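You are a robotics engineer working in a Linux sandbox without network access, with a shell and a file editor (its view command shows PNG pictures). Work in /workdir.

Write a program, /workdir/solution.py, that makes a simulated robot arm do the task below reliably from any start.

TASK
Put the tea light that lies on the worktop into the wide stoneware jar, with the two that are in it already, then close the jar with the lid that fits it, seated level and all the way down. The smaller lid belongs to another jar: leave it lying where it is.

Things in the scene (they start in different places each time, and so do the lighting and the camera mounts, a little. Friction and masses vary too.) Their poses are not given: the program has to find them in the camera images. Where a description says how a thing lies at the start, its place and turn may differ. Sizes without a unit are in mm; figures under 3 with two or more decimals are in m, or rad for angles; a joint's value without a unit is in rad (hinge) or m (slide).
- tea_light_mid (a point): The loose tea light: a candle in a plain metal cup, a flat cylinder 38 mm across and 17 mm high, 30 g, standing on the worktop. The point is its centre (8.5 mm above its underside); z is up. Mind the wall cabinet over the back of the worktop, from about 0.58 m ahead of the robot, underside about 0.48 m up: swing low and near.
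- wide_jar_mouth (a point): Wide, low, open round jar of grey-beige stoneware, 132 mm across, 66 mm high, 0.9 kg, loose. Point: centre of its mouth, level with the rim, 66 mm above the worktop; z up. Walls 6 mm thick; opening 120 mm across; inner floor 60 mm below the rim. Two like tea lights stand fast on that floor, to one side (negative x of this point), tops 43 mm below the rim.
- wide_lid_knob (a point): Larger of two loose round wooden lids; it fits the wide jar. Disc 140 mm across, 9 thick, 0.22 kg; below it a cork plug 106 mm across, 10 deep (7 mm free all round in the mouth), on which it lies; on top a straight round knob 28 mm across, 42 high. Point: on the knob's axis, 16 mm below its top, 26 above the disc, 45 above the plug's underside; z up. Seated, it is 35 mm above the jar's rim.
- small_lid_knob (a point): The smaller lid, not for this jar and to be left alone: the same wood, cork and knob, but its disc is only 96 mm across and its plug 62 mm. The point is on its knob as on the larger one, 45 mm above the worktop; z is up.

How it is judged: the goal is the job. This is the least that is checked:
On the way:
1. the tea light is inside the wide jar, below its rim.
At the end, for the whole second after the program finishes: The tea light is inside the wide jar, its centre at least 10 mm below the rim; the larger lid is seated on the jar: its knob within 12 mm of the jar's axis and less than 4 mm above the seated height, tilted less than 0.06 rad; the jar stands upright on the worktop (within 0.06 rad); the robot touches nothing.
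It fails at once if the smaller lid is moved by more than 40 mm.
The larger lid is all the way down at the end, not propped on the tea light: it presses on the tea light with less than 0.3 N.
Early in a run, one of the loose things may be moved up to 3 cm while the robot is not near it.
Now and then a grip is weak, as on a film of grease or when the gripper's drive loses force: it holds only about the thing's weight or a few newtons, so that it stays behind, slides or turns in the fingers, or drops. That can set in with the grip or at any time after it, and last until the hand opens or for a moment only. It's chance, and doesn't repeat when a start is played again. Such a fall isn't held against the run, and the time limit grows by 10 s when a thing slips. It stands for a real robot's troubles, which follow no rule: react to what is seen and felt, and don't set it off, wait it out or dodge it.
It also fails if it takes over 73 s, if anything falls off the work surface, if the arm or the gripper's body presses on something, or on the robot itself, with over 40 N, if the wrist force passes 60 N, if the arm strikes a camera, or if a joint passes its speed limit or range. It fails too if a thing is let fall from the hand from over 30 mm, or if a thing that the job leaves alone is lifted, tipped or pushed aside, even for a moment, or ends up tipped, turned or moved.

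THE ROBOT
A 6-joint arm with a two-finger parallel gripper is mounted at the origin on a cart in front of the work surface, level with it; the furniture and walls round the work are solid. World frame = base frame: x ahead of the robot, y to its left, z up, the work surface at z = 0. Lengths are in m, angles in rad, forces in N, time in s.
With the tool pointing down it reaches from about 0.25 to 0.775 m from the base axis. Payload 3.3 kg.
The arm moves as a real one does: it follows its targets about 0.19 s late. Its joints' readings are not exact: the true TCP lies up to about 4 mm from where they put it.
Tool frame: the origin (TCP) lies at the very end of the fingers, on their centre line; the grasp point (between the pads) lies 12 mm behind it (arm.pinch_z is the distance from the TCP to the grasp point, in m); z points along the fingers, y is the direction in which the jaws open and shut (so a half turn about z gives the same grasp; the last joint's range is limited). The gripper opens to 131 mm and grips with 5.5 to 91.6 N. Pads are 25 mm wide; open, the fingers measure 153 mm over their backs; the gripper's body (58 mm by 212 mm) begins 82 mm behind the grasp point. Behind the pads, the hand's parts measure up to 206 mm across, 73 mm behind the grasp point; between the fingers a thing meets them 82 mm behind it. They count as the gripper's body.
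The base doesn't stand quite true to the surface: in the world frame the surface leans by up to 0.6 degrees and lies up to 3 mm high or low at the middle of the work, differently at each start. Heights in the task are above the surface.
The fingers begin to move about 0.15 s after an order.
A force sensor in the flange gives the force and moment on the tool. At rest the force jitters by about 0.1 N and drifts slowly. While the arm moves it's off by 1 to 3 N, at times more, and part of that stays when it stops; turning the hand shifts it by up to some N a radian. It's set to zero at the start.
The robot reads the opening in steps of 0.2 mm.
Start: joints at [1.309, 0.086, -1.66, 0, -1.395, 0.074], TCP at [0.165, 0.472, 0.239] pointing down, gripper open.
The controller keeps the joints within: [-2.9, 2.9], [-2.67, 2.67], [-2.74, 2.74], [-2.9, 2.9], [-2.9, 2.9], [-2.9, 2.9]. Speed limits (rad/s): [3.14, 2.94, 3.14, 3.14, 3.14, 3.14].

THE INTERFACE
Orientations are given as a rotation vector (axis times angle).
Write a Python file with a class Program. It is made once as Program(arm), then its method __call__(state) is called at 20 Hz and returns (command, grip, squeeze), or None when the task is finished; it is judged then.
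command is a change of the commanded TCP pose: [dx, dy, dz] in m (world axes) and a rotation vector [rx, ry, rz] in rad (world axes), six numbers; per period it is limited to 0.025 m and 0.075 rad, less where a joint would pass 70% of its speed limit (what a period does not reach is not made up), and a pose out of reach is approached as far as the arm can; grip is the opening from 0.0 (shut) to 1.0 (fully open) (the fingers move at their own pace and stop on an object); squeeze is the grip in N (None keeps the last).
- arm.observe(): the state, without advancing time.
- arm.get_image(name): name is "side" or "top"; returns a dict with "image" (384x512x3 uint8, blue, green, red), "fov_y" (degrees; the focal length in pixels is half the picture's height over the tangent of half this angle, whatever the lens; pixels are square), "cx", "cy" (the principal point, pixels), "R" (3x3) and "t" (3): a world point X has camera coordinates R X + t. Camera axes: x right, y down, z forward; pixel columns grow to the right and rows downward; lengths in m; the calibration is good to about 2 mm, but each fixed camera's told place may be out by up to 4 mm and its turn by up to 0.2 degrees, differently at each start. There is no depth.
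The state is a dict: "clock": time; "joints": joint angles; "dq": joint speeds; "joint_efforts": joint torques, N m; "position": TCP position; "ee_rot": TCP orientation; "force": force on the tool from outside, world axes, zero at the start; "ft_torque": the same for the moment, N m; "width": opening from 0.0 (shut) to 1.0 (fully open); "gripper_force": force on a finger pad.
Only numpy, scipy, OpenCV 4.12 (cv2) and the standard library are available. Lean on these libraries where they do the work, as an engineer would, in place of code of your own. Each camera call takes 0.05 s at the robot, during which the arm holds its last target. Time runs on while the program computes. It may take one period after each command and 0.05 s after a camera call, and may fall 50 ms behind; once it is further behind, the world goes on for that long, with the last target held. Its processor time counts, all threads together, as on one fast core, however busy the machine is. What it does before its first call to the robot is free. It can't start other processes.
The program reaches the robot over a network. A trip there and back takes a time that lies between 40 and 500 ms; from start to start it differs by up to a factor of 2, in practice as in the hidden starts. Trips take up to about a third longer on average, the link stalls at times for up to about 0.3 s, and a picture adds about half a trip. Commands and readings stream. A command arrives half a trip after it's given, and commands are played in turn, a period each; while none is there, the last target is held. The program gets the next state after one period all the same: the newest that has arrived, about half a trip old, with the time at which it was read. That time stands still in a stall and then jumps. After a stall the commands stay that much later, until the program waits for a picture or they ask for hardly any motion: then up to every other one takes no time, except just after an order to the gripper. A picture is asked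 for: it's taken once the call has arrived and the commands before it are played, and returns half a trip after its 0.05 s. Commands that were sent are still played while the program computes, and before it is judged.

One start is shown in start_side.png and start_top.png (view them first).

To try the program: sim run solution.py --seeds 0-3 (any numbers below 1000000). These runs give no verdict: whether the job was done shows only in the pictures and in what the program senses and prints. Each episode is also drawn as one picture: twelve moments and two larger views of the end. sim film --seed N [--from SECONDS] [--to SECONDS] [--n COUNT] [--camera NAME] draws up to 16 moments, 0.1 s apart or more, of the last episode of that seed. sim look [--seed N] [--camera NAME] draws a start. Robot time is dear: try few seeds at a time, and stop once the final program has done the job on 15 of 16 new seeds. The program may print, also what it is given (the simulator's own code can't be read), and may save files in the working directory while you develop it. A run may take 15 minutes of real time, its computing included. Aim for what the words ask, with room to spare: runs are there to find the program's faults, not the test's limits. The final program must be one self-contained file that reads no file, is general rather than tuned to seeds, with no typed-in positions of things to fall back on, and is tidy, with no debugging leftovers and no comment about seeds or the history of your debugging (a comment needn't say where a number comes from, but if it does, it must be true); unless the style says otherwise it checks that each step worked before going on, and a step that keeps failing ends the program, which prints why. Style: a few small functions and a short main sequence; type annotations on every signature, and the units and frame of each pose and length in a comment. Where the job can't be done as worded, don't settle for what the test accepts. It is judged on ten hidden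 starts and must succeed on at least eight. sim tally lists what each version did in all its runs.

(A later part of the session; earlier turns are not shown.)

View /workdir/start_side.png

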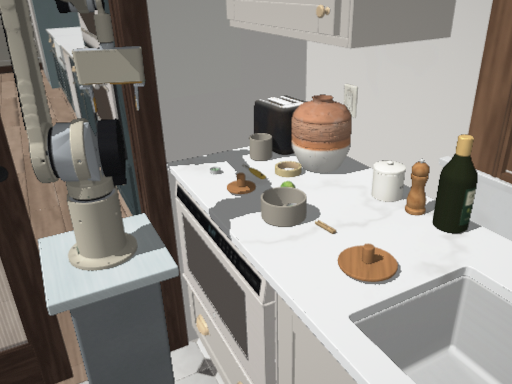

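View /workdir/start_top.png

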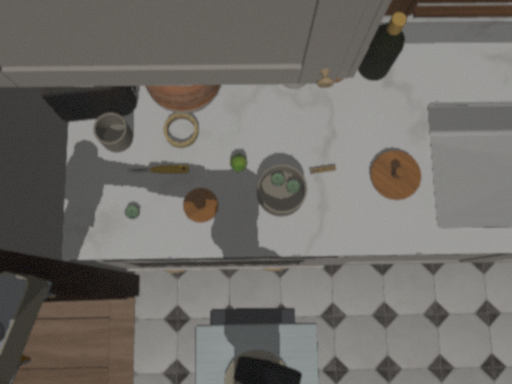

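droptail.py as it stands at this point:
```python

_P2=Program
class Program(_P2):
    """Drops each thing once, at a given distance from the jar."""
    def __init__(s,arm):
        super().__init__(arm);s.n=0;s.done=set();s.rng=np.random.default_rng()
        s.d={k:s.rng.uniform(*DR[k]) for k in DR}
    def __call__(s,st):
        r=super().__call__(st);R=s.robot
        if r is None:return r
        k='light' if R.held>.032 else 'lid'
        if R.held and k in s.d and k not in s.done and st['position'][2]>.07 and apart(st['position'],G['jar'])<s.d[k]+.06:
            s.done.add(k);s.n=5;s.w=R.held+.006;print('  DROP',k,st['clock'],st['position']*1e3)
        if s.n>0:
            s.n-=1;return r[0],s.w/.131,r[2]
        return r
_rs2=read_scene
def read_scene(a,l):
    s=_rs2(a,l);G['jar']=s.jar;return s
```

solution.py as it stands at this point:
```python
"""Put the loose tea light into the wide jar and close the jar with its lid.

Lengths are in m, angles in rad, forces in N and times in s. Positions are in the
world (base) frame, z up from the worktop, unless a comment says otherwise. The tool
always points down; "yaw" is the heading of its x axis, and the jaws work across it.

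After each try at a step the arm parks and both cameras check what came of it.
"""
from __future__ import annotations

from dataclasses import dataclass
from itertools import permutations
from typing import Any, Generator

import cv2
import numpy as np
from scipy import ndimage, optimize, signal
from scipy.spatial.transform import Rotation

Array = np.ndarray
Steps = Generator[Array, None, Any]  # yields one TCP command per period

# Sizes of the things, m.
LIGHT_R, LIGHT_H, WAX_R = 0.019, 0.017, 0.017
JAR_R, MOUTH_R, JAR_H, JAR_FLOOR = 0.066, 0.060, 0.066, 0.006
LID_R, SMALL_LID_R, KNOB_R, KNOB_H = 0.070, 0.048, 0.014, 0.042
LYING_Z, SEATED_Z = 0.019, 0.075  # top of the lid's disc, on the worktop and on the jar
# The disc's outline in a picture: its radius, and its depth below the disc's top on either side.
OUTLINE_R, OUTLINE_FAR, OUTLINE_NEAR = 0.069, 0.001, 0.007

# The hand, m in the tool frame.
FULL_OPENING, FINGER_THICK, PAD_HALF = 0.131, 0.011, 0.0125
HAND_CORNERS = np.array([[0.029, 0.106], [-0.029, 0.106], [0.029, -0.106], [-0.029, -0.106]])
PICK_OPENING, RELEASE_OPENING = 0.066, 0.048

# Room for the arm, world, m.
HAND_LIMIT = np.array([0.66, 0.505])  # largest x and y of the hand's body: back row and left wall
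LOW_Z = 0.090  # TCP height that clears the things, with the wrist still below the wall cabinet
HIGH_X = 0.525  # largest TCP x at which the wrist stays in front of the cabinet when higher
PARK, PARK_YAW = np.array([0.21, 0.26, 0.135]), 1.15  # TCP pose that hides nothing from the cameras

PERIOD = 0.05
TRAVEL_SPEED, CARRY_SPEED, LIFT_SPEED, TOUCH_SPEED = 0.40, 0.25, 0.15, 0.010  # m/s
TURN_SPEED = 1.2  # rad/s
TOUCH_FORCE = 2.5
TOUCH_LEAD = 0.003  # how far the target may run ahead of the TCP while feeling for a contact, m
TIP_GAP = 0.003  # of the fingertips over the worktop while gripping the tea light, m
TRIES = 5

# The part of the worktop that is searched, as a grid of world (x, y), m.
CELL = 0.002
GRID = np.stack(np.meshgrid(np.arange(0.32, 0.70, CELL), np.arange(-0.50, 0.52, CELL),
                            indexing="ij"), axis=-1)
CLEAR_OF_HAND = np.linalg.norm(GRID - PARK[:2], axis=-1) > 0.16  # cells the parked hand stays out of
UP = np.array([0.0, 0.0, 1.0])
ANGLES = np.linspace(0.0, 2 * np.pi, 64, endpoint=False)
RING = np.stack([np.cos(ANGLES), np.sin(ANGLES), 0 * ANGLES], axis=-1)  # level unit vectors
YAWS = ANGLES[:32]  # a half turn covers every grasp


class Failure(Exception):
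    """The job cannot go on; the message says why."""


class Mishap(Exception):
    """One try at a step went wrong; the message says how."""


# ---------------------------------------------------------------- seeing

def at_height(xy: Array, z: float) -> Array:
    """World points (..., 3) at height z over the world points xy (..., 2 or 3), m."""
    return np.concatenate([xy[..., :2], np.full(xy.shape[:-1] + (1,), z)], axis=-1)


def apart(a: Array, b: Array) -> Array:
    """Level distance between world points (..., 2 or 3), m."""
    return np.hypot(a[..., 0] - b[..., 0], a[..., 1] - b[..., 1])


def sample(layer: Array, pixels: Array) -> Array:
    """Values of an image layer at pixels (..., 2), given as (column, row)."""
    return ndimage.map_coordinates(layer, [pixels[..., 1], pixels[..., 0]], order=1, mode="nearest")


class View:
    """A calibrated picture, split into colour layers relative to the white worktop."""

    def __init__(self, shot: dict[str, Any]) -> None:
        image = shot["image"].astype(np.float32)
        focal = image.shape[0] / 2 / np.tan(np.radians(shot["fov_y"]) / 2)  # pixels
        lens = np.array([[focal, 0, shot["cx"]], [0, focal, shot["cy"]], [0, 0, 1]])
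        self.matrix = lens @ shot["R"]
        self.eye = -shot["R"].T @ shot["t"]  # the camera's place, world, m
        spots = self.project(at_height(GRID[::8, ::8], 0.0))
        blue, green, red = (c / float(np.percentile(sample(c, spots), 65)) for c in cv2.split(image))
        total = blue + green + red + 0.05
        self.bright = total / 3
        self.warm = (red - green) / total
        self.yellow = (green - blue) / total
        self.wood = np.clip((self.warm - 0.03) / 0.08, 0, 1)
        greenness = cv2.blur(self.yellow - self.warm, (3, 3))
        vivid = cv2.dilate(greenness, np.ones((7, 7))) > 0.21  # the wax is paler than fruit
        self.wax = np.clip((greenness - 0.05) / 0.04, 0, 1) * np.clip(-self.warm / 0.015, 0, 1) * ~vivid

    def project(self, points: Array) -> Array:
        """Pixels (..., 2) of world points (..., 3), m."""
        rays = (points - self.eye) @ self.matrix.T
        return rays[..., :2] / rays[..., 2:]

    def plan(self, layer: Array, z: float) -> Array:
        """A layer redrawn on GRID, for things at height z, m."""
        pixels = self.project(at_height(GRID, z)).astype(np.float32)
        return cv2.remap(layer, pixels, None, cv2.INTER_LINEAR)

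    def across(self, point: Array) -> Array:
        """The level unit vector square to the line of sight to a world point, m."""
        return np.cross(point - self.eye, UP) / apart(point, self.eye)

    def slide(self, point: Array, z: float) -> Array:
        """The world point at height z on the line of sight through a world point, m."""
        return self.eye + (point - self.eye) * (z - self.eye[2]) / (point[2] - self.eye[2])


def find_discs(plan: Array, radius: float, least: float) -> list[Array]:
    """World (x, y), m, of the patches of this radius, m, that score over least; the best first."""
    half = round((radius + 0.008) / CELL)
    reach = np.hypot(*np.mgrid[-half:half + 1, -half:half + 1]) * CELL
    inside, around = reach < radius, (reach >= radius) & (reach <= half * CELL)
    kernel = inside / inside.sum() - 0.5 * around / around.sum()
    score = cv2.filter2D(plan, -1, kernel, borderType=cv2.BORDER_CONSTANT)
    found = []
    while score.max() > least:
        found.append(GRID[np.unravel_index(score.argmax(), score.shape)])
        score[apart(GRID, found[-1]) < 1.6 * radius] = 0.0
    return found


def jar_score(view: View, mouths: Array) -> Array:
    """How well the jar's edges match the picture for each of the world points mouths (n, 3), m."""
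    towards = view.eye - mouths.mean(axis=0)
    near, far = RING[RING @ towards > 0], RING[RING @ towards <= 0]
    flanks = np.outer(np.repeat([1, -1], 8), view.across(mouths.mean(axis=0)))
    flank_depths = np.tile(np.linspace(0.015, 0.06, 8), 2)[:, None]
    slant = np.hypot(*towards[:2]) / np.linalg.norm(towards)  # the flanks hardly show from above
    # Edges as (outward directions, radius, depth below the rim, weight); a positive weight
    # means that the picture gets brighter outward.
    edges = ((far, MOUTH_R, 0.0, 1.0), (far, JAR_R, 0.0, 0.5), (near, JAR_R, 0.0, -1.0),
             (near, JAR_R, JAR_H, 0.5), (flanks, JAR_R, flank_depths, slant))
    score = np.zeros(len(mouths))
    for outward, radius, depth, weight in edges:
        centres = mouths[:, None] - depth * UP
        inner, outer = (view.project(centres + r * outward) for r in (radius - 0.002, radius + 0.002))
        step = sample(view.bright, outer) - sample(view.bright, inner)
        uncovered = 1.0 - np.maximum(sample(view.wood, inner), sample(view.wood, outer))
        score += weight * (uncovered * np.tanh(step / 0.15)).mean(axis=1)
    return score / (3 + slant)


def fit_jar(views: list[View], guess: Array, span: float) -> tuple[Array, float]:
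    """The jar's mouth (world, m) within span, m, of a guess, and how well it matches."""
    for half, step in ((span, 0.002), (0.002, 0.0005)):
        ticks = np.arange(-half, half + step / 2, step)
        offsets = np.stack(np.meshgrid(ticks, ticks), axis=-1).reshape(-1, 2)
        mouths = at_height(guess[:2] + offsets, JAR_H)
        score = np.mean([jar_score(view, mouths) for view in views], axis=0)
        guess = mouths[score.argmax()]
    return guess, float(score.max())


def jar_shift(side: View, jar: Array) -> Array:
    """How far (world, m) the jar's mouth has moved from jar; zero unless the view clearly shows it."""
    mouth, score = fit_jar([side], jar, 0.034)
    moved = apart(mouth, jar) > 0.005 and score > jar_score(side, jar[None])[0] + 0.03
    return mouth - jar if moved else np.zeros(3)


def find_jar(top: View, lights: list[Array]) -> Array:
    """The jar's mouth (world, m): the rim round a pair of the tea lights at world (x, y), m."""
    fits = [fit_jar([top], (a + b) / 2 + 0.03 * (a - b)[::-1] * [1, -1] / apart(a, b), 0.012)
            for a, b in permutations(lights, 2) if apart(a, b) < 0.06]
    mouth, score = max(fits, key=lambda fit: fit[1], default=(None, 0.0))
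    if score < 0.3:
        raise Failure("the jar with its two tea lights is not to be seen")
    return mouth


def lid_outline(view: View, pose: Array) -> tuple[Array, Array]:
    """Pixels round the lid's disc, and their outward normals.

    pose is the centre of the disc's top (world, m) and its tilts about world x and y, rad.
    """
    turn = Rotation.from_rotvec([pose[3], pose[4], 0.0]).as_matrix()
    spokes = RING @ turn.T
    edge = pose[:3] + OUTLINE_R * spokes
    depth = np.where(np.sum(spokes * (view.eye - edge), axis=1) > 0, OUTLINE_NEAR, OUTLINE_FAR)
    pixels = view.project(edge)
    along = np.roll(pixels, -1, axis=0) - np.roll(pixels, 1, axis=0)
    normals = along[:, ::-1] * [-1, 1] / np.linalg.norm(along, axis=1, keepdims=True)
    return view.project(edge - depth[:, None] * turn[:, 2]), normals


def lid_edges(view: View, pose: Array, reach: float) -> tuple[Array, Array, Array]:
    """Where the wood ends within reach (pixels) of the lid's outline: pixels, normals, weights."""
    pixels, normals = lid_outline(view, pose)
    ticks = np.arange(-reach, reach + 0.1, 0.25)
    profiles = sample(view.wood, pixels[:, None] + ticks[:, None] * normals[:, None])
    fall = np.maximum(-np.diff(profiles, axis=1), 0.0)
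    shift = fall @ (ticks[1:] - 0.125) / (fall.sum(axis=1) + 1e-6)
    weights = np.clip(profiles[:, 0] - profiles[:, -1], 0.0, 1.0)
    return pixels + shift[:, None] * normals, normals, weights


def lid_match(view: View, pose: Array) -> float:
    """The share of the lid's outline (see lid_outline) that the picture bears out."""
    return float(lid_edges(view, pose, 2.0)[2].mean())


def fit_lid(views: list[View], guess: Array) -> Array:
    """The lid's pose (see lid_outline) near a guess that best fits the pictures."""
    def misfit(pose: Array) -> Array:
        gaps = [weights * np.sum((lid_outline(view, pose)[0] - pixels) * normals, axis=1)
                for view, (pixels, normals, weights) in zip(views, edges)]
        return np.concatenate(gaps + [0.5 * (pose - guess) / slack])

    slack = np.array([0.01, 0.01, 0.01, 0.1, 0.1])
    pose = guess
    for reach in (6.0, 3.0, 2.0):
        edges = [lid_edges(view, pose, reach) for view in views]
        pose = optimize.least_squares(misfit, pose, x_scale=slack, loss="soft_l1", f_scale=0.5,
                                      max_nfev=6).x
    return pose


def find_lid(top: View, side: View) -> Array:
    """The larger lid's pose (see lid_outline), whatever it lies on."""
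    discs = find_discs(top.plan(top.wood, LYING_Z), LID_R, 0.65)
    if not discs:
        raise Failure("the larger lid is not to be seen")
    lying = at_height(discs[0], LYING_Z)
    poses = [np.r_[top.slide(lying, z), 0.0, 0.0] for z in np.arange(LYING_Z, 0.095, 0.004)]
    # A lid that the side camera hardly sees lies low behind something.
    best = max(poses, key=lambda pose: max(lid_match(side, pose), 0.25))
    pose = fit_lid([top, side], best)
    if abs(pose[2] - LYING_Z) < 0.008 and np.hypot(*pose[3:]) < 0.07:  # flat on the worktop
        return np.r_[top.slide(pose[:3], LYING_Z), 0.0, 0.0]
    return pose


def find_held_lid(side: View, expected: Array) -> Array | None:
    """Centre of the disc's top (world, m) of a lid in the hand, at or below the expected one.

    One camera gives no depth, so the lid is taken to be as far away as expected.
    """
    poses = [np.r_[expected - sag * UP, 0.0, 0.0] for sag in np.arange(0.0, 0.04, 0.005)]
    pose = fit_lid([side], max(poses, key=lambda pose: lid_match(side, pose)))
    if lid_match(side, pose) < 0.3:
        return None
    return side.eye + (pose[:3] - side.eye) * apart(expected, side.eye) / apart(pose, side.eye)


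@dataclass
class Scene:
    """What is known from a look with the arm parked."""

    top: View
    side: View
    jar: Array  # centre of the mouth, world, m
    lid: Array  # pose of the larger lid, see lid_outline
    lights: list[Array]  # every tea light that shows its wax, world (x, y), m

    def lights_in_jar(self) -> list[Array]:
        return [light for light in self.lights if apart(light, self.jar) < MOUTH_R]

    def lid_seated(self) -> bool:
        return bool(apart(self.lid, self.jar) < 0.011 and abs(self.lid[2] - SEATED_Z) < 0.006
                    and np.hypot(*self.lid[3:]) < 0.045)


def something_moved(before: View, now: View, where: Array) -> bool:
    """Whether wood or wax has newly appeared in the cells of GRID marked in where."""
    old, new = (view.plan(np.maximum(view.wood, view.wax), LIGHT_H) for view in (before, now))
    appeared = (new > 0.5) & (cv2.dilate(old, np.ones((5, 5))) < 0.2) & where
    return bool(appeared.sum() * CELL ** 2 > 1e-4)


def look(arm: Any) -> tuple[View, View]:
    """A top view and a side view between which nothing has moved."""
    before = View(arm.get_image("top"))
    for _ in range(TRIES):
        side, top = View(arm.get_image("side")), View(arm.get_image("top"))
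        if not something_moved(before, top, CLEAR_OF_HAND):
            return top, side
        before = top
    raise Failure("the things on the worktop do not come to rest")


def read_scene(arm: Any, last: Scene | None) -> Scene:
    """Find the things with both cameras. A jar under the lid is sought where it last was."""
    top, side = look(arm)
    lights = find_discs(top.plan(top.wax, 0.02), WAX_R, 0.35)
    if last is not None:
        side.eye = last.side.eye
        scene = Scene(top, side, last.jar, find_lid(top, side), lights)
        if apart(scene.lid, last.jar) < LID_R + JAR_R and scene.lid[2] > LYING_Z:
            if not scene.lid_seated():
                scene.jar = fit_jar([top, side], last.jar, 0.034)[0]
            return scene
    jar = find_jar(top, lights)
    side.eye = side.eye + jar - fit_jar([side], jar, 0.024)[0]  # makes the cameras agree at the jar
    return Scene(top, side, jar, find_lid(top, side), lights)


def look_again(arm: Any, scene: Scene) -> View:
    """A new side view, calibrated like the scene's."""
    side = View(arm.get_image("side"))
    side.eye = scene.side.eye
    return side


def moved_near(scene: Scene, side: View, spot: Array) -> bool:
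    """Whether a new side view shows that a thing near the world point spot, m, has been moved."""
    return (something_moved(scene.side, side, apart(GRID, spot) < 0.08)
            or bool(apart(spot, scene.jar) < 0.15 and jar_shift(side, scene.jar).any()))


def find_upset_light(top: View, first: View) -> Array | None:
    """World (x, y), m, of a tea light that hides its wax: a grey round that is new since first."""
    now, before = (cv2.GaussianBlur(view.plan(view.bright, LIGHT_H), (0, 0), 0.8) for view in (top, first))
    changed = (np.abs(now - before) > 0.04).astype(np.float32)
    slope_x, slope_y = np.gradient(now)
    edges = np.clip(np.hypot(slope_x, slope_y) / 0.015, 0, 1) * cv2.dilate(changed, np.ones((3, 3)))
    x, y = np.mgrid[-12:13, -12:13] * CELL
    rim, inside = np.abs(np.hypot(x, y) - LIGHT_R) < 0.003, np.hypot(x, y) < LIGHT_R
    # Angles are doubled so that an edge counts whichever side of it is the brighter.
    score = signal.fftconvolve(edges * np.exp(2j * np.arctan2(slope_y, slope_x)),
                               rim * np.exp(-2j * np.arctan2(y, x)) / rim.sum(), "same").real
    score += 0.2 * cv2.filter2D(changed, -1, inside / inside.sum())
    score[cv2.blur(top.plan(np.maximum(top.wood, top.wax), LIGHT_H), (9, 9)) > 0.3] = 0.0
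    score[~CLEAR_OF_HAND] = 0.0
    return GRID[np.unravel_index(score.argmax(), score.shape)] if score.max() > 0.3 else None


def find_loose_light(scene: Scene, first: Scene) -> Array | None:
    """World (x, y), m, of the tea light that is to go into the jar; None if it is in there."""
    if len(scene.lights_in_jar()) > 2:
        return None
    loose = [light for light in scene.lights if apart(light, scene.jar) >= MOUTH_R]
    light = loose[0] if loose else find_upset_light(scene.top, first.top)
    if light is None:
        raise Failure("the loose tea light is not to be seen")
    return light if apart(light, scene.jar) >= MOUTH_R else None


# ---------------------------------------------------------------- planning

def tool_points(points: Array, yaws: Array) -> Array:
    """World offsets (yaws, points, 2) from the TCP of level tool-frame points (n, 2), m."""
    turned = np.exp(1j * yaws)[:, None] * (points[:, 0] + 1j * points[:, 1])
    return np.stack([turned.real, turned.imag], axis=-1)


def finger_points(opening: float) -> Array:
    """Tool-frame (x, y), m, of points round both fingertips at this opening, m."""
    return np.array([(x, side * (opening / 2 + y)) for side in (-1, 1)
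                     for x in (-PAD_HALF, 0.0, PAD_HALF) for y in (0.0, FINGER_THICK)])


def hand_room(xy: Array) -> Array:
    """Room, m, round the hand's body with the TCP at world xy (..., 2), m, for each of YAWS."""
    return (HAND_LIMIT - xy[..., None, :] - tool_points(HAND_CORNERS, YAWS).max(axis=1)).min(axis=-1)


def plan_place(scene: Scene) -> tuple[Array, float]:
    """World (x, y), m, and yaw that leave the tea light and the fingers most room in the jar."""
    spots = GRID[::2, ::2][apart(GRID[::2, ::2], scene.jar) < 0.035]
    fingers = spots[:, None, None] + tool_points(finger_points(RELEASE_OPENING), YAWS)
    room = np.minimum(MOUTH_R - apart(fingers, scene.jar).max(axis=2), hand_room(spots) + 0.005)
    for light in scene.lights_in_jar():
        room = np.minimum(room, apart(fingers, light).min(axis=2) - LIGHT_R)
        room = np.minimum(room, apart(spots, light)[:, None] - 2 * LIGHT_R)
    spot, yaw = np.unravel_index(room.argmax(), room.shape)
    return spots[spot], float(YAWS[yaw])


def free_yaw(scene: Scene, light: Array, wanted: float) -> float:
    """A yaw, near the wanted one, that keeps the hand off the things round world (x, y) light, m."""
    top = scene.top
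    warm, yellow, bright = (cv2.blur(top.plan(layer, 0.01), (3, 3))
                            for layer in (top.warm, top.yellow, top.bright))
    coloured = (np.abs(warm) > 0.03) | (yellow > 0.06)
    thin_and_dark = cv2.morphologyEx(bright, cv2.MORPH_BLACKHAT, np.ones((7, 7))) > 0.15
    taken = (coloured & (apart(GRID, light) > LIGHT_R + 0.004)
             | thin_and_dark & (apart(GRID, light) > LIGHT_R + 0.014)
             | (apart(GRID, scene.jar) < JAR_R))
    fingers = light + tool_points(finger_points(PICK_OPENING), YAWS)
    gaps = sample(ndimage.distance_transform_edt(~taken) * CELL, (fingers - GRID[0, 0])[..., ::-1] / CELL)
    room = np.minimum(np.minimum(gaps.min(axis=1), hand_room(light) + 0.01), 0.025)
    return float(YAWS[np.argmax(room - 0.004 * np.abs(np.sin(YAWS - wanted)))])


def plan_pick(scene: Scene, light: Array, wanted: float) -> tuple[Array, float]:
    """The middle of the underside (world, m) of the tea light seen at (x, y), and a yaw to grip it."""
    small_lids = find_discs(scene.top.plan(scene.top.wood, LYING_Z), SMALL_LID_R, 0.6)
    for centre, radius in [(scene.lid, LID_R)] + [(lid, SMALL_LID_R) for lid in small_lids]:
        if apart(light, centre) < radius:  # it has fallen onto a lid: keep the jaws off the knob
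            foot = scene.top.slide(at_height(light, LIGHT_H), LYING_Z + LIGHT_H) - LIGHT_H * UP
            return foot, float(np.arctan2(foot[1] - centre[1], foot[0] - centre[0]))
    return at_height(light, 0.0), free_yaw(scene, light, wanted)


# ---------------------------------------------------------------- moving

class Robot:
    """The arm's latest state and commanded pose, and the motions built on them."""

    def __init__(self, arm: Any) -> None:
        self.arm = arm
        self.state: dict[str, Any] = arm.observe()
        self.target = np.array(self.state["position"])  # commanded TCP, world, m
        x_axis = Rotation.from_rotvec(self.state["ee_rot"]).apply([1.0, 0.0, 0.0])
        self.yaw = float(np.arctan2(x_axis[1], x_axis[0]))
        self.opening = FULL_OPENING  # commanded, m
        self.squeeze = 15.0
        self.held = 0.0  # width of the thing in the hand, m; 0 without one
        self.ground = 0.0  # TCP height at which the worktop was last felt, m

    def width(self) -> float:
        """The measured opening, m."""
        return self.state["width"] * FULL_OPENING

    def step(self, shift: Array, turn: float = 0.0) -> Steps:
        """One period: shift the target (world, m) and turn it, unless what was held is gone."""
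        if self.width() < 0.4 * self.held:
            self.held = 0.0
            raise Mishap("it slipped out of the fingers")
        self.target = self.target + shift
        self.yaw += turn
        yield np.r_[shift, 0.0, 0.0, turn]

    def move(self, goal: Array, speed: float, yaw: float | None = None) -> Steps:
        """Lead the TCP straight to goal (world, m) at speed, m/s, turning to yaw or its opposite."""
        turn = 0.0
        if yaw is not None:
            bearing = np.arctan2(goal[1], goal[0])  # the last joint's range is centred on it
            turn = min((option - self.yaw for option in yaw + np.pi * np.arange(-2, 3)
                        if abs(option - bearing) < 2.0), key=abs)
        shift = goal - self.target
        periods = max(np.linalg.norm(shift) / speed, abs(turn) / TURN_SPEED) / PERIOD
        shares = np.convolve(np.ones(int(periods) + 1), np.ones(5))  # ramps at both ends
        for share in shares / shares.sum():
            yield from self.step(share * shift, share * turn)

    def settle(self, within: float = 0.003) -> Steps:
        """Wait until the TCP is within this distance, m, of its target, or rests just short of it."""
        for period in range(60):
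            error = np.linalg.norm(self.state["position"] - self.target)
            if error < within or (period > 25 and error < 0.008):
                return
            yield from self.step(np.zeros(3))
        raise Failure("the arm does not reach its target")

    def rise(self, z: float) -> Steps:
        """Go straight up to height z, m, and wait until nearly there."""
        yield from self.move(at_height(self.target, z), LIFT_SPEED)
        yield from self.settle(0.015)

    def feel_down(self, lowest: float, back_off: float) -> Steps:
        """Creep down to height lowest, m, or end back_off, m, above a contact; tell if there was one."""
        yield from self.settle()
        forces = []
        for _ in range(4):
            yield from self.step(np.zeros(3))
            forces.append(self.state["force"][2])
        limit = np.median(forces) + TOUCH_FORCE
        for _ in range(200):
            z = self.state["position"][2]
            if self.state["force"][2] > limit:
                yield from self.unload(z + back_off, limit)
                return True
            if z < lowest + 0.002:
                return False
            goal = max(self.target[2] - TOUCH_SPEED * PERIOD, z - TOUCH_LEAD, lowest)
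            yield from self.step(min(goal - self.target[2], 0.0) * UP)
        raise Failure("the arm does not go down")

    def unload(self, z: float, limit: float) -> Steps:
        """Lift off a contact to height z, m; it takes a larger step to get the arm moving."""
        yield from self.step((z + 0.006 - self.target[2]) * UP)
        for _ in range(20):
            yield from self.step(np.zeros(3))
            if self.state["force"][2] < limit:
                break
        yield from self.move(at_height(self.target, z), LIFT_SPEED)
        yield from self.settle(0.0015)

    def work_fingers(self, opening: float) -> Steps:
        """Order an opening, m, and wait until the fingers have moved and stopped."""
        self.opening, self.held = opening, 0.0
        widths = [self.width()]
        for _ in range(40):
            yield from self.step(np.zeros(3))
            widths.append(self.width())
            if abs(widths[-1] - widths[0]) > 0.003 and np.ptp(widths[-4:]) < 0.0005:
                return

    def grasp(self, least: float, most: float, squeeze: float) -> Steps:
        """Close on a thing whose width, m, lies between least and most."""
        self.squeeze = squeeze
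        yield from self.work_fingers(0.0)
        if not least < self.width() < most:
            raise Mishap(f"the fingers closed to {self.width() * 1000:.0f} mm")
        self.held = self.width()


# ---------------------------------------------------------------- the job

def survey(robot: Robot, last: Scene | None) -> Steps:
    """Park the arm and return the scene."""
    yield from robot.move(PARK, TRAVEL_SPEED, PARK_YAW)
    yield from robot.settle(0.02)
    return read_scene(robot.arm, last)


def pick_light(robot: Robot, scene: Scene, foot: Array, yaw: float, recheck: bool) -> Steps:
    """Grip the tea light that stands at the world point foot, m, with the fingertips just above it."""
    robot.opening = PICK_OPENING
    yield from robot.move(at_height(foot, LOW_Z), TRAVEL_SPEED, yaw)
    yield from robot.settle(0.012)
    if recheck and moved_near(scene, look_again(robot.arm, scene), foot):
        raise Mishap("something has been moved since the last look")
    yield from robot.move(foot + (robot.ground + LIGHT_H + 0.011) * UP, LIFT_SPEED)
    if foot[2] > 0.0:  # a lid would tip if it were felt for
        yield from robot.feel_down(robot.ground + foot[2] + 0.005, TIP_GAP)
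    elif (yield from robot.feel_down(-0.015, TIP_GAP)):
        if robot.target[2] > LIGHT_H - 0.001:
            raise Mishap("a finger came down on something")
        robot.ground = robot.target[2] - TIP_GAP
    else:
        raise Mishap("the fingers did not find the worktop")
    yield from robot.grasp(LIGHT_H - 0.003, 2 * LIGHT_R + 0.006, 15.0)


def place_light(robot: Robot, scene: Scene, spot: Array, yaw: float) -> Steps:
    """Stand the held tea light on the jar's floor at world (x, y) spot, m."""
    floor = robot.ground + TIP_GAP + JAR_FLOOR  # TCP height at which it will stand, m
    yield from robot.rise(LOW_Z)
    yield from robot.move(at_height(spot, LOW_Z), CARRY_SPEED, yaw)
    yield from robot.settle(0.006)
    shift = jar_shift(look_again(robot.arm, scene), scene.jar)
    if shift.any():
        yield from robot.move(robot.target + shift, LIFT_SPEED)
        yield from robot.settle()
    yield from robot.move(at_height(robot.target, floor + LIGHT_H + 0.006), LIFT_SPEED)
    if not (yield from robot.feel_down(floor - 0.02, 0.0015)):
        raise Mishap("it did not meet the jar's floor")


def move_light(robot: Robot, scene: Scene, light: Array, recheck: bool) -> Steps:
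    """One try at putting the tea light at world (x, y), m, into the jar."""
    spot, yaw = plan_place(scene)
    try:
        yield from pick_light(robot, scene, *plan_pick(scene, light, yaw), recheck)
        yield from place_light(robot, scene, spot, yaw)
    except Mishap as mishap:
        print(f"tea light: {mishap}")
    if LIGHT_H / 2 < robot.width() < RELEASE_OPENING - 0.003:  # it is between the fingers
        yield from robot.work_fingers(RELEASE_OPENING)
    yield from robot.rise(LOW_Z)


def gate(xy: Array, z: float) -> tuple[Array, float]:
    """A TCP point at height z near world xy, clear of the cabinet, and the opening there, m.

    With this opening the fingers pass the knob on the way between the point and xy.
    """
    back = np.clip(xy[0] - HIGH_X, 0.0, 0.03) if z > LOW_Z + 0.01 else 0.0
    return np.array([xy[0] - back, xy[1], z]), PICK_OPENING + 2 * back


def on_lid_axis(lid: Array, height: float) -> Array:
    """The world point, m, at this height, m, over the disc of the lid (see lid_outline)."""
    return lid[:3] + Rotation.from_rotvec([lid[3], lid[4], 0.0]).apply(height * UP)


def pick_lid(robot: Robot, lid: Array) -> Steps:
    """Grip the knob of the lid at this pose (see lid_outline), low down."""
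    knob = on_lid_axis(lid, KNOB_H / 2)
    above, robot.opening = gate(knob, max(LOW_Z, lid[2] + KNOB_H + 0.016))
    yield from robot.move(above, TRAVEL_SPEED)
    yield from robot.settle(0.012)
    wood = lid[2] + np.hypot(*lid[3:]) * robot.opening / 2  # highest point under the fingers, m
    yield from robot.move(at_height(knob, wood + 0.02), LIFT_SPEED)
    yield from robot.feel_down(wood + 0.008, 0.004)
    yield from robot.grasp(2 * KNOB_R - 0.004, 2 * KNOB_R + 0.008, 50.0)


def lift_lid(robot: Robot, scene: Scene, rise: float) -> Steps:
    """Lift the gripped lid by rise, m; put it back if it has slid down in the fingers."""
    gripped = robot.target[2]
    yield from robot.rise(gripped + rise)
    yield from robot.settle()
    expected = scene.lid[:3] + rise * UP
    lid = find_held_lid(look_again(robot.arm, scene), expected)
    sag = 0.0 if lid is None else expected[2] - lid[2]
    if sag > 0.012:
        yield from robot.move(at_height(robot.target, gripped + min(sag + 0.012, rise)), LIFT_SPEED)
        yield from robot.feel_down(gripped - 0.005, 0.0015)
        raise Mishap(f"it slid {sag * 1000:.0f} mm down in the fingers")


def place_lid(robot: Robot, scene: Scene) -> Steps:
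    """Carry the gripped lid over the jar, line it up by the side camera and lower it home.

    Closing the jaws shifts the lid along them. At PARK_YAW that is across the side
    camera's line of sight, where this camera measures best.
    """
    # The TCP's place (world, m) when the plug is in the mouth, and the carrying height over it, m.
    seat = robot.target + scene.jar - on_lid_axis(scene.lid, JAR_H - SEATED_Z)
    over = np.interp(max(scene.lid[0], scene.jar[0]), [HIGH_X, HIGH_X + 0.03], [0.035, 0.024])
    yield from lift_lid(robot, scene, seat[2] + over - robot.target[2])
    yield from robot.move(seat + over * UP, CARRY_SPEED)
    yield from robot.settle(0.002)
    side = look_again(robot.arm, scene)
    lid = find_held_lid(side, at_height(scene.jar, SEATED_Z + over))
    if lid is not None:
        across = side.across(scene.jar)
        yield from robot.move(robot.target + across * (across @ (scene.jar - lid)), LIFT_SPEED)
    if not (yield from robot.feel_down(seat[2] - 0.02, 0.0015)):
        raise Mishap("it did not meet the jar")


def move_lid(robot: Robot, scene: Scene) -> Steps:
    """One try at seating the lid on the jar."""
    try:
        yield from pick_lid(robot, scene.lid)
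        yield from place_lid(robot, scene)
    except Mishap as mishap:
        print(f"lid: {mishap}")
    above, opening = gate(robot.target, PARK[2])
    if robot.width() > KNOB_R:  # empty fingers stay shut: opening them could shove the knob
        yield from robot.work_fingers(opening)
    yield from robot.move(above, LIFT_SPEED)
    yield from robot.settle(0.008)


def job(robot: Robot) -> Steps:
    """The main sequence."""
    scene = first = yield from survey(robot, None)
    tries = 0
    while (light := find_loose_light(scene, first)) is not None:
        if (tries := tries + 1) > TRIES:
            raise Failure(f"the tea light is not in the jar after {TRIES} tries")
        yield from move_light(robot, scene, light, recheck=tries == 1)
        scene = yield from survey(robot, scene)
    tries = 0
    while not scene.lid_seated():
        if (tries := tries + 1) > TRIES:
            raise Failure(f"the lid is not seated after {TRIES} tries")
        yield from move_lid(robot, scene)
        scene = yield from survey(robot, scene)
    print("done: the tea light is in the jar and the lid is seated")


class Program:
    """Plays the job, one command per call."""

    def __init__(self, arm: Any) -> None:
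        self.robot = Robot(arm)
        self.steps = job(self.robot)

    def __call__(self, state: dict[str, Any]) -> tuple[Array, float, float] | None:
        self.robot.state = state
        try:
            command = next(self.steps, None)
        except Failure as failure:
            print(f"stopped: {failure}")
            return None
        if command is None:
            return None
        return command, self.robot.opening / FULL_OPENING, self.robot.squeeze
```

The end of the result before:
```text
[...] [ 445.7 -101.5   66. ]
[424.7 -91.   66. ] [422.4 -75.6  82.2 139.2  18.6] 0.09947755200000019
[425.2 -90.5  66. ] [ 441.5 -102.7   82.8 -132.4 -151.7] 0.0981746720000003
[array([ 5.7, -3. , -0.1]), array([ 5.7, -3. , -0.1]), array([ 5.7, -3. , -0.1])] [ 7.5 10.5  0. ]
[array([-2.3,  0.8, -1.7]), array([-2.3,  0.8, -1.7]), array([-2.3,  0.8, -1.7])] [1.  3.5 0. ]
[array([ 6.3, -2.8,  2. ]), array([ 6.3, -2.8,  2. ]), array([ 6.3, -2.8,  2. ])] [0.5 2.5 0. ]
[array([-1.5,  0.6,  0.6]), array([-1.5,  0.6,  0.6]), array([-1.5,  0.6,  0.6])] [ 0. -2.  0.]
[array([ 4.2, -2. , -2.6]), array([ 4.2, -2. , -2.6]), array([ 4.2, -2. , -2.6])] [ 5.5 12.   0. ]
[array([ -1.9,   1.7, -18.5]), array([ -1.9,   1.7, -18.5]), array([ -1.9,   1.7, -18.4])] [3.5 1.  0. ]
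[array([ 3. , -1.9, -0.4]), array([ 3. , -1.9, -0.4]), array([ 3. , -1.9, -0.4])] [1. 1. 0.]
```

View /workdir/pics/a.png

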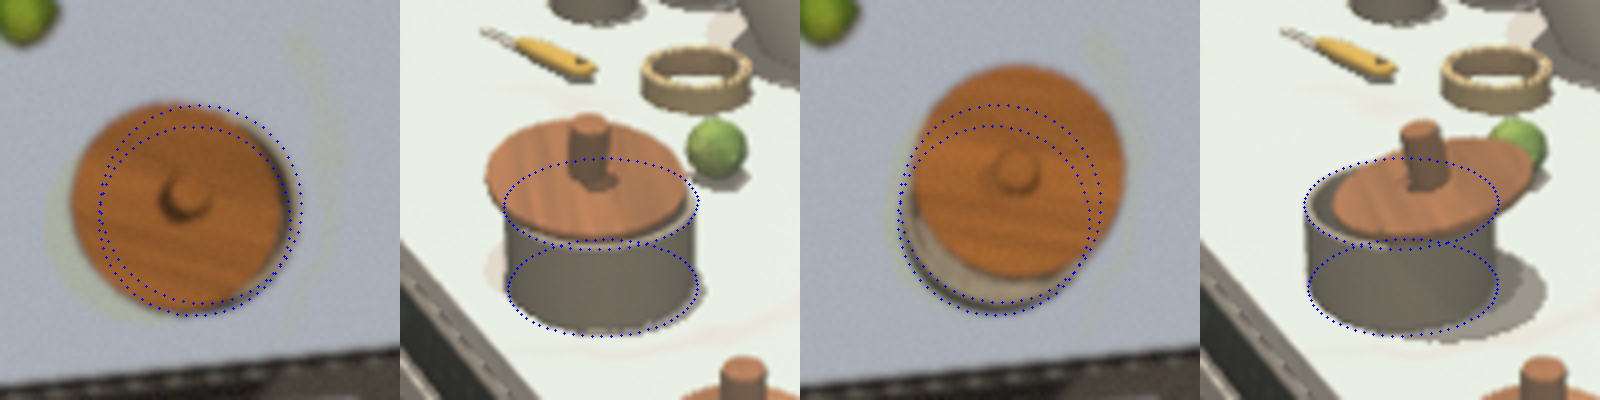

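```bash
cd /workdir; python3 - <<'E'
s=open('solution.py').read()
a='''    if LIGHT_H / 2 < robot.width() < RELEASE_OPENING - 0.003:  # it is between the fingers
        yield from robot.work_fingers(RELEASE_OPENING)
'''
assert a in s
s=s.replace(a,'''    if robot.opening == 0.0 and robot.width() > LIGHT_H / 2:  # something is between the fingers
        yield from robot.work_fingers(max(RELEASE_OPENING, robot.width() + 0.01))
''')
open('solution.py','w').write(s)
E
(cat solution.py devtail.py; echo "DR={'lid':(.04,.07)}"; cat droptail.py) > drop.py; sim run drop.py --seeds 8-9
(cat solution.py devtail.py; echo "DR={'lid':(9,9)}"; sed "s/st\['position'\]\[2\]>.07/R.target[2]>.03/; s/s.n=5;s.w=R.held+.006/s.n=3;s.w=R.held+.004/" droptail.py) > drop.py; sim run drop.py --seeds 12
```

```text
seed 8: ran (48.45 s, 0.21 s of it while the program computed)
  peaks (forces smoothed over 0.04 s; joint_speed as a share of its limit): {'wrist_N': 35.21, 'joint_speed': 0.54}
  printed:
    t1.0 jar [ 445.2 -101.5] lid [451.  110.6  19.    0.    0. ] off [  5.8 212.2] lights [[430, 258], [468, -130], [422, -132]]
      t9.2 feel True [429.9 258.1   5.1] lowest -15.0 yaw 1.67 w 66.0
      hover jar [-1.5  1. ] 0.38
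      t18.2 feel True [443.9 -83.8  13.1] lowest -10.1 yaw 1.67 w 36.8
    t21.1 jar [ 445.5 -101.5] lid [451.1 110.6  19.    0.    0. ] off [  5.6 212.1] lights [[444, -84], [468, -130], [422, -130]]
      t25.6 feel False [451.2 110.8  28.6] lowest 27.0 yaw 1.15 w 66.0
      held lid [ 1.7 -0.8 -1.1]
      DROP lid 28.375 [450.5   3.9 120.5]
    lid: it slipped out of the fingers
      hover jar [ 6.5 -5. ] 0.28
    t31.0 jar [ 452.  -106.5] lid [449.1 -91.6  82.8 123.2  14.8] off [-2.9 14.9] lights []
      t35.6 feel False [449.6 -94.   96.9] lowest 94.9 yaw 1.15 w 66.0
      held lid [ 0.8 -0.4 -1.7]
      held lid [ 0.6 -0.3 -1. ]
      t43.7 feel True [ 452.3 -109.8  100.9] lowest 67.0 yaw 1.15 w 27.3
    t46.6 jar [ 452.  -106.5] lid [ 451.6 -104.6   76.4  -28.5    1.4] off [-0.4  1.9] lights []
    done: the tea light is in the jar and the lid is seated
    /workdir/data/r218025865.pkl
seed 9: ran (50.75 s, 0.2 s of it while the program computed)
  peaks (forces smoothed over 0.04 s; joint_speed as a share of its limit): {'wrist_N': 25.72, 'joint_speed': 0.48}
  printed:
    t1.0 jar [477.9 230.3] lid [487.4  28.7  19.    0.    0. ] off [   9.5 -201.5] lights [[482, -72], [508, 206], [464, 196]]
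      t10.4 feel True [481.7 -71.9   4.8] lowest -15.0 yaw 1.57 w 66.0
      hover jar [0.  0.5] 0.52
      t19.8 feel True [475.7 248.2  12.1] lowest -10.3 yaw 1.67 w 36.8
    t22.5 jar [478.6 230.5] lid [487.5  28.6  19.    0.    0. ] off [   8.9 -201.9] lights [[482, 248], [508, 206], [464, 198]]
      t27.6 feel False [487.6  28.9  28.7] lowest 27.0 yaw 1.15 w 66.0
      held lid [ 6.3 -3.1  1.2]
      DROP lid 30.3583 [485.8 110.1 121.8]
    lid: it slipped out of the fingers
      hover jar [-4.   2.5] 0.30
    t32.8 jar [474.6 233. ] lid [ 476.4  215.4   80.5 -165.7  -24.5] off [  1.7 -17.6] lights []
      t37.6 feel False [475.9 219.1  96. ] lowest 94.1 yaw 1.15 w 66.0
      held lid [ 7.6 -3.1 -1.2]
      held lid [ 7.3 -2.9  0.5]
      t46.2 feel True [467.1 241.3 100.9] lowest 68.4 yaw 1.15 w 27.7
    t48.7 jar [474.6 233. ] lid [473.4 231.9  76.8 -24.8  14.4] off [-1.2 -1.1] lights []
    done: the tea light is in the jar and the lid is seated
    /workdir/data/r218037009.pkl
seed 8 drawn, picture: /workdir/pics/film_33_8.png
seed 9 drawn, picture: /workdir/pics/film_33_9.png
2 run
seed 12: ran (64.84 s, 0.29 s of it while the program computed)
  peaks (forces smoothed over 0.04 s; joint_speed as a share of its limit): {'wrist_N': 25.31, 'joint_speed': 0.41}
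  printed:
    t1.0 jar [495.8 -44.5] lid [434.  324.4  19.    0.    0. ] off [-61.9 368.9] lights [[482, 114], [484, -10], [526, -26]]
      t8.9 feel True [481.9 114.1   6.2] lowest -15.0 yaw 1.37 w 66.0
    tea light: it slipped out of the fingers
    t11.7 jar [515.9 -36.1] lid [434.2 324.3  19.    0.    0. ] off [-81.7 360.4] lights [[504, -2], [480, 114], [548, -16]]
      t19.7 feel True [479.9 114.1   6.2] lowest -15.0 yaw 1.28 w 66.0
      hover jar [1. 0.] 0.56
      t27.8 feel True [512.  -52.   15.3] lowest -9.0 yaw 1.28 w 36.9
    t30.8 jar [515.4 -36.1] lid [434.1 324.4  19.    0.    0. ] off [-81.3 360.5] lights [[504, -2], [512, -52], [548, -16]]
      t35.3 feel False [434.2 324.6  28.8] lowest 27.0 yaw 1.15 w 66.0
      DROP lid 36.0333 [434.2 324.5  27.5]
      held lid [  1.1  -0.4 -15.3]
      t41.8 feel True [434.4 324.7  42.5] lowest 22.0 yaw 1.15 w 27.0
    lid: it slid 15 mm down in the fingers
    t44.5 jar [515.9 -36.1] lid [437.5 326.8  19.    0.    0. ] off [-78.4 362.9] lights [[504, -2], [512, -52], [548, -16]]
      t49.1 feel False [437.5 327.1  29. ] lowest 27.0 yaw 1.15 w 66.0
      held lid [ 1.  -0.4 -4.5]
      held lid [ 1.5 -0.9 -2.5]
      t60.0 feel True [515.  -35.1  88. ] lowest 63.0 yaw 1.15 w 27.0
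    t62.9 jar [515.9 -36.1] lid [514.7 -37.4  74.3 -11.6  -8.8] off [-1.2 -1.4] lights []
    done: the tea light is in the jar and the lid is seated
    /workdir/data/r218093892.pkl
seed 12 drawn, picture: /workdir/pics/film_34_12.png
1 run
```

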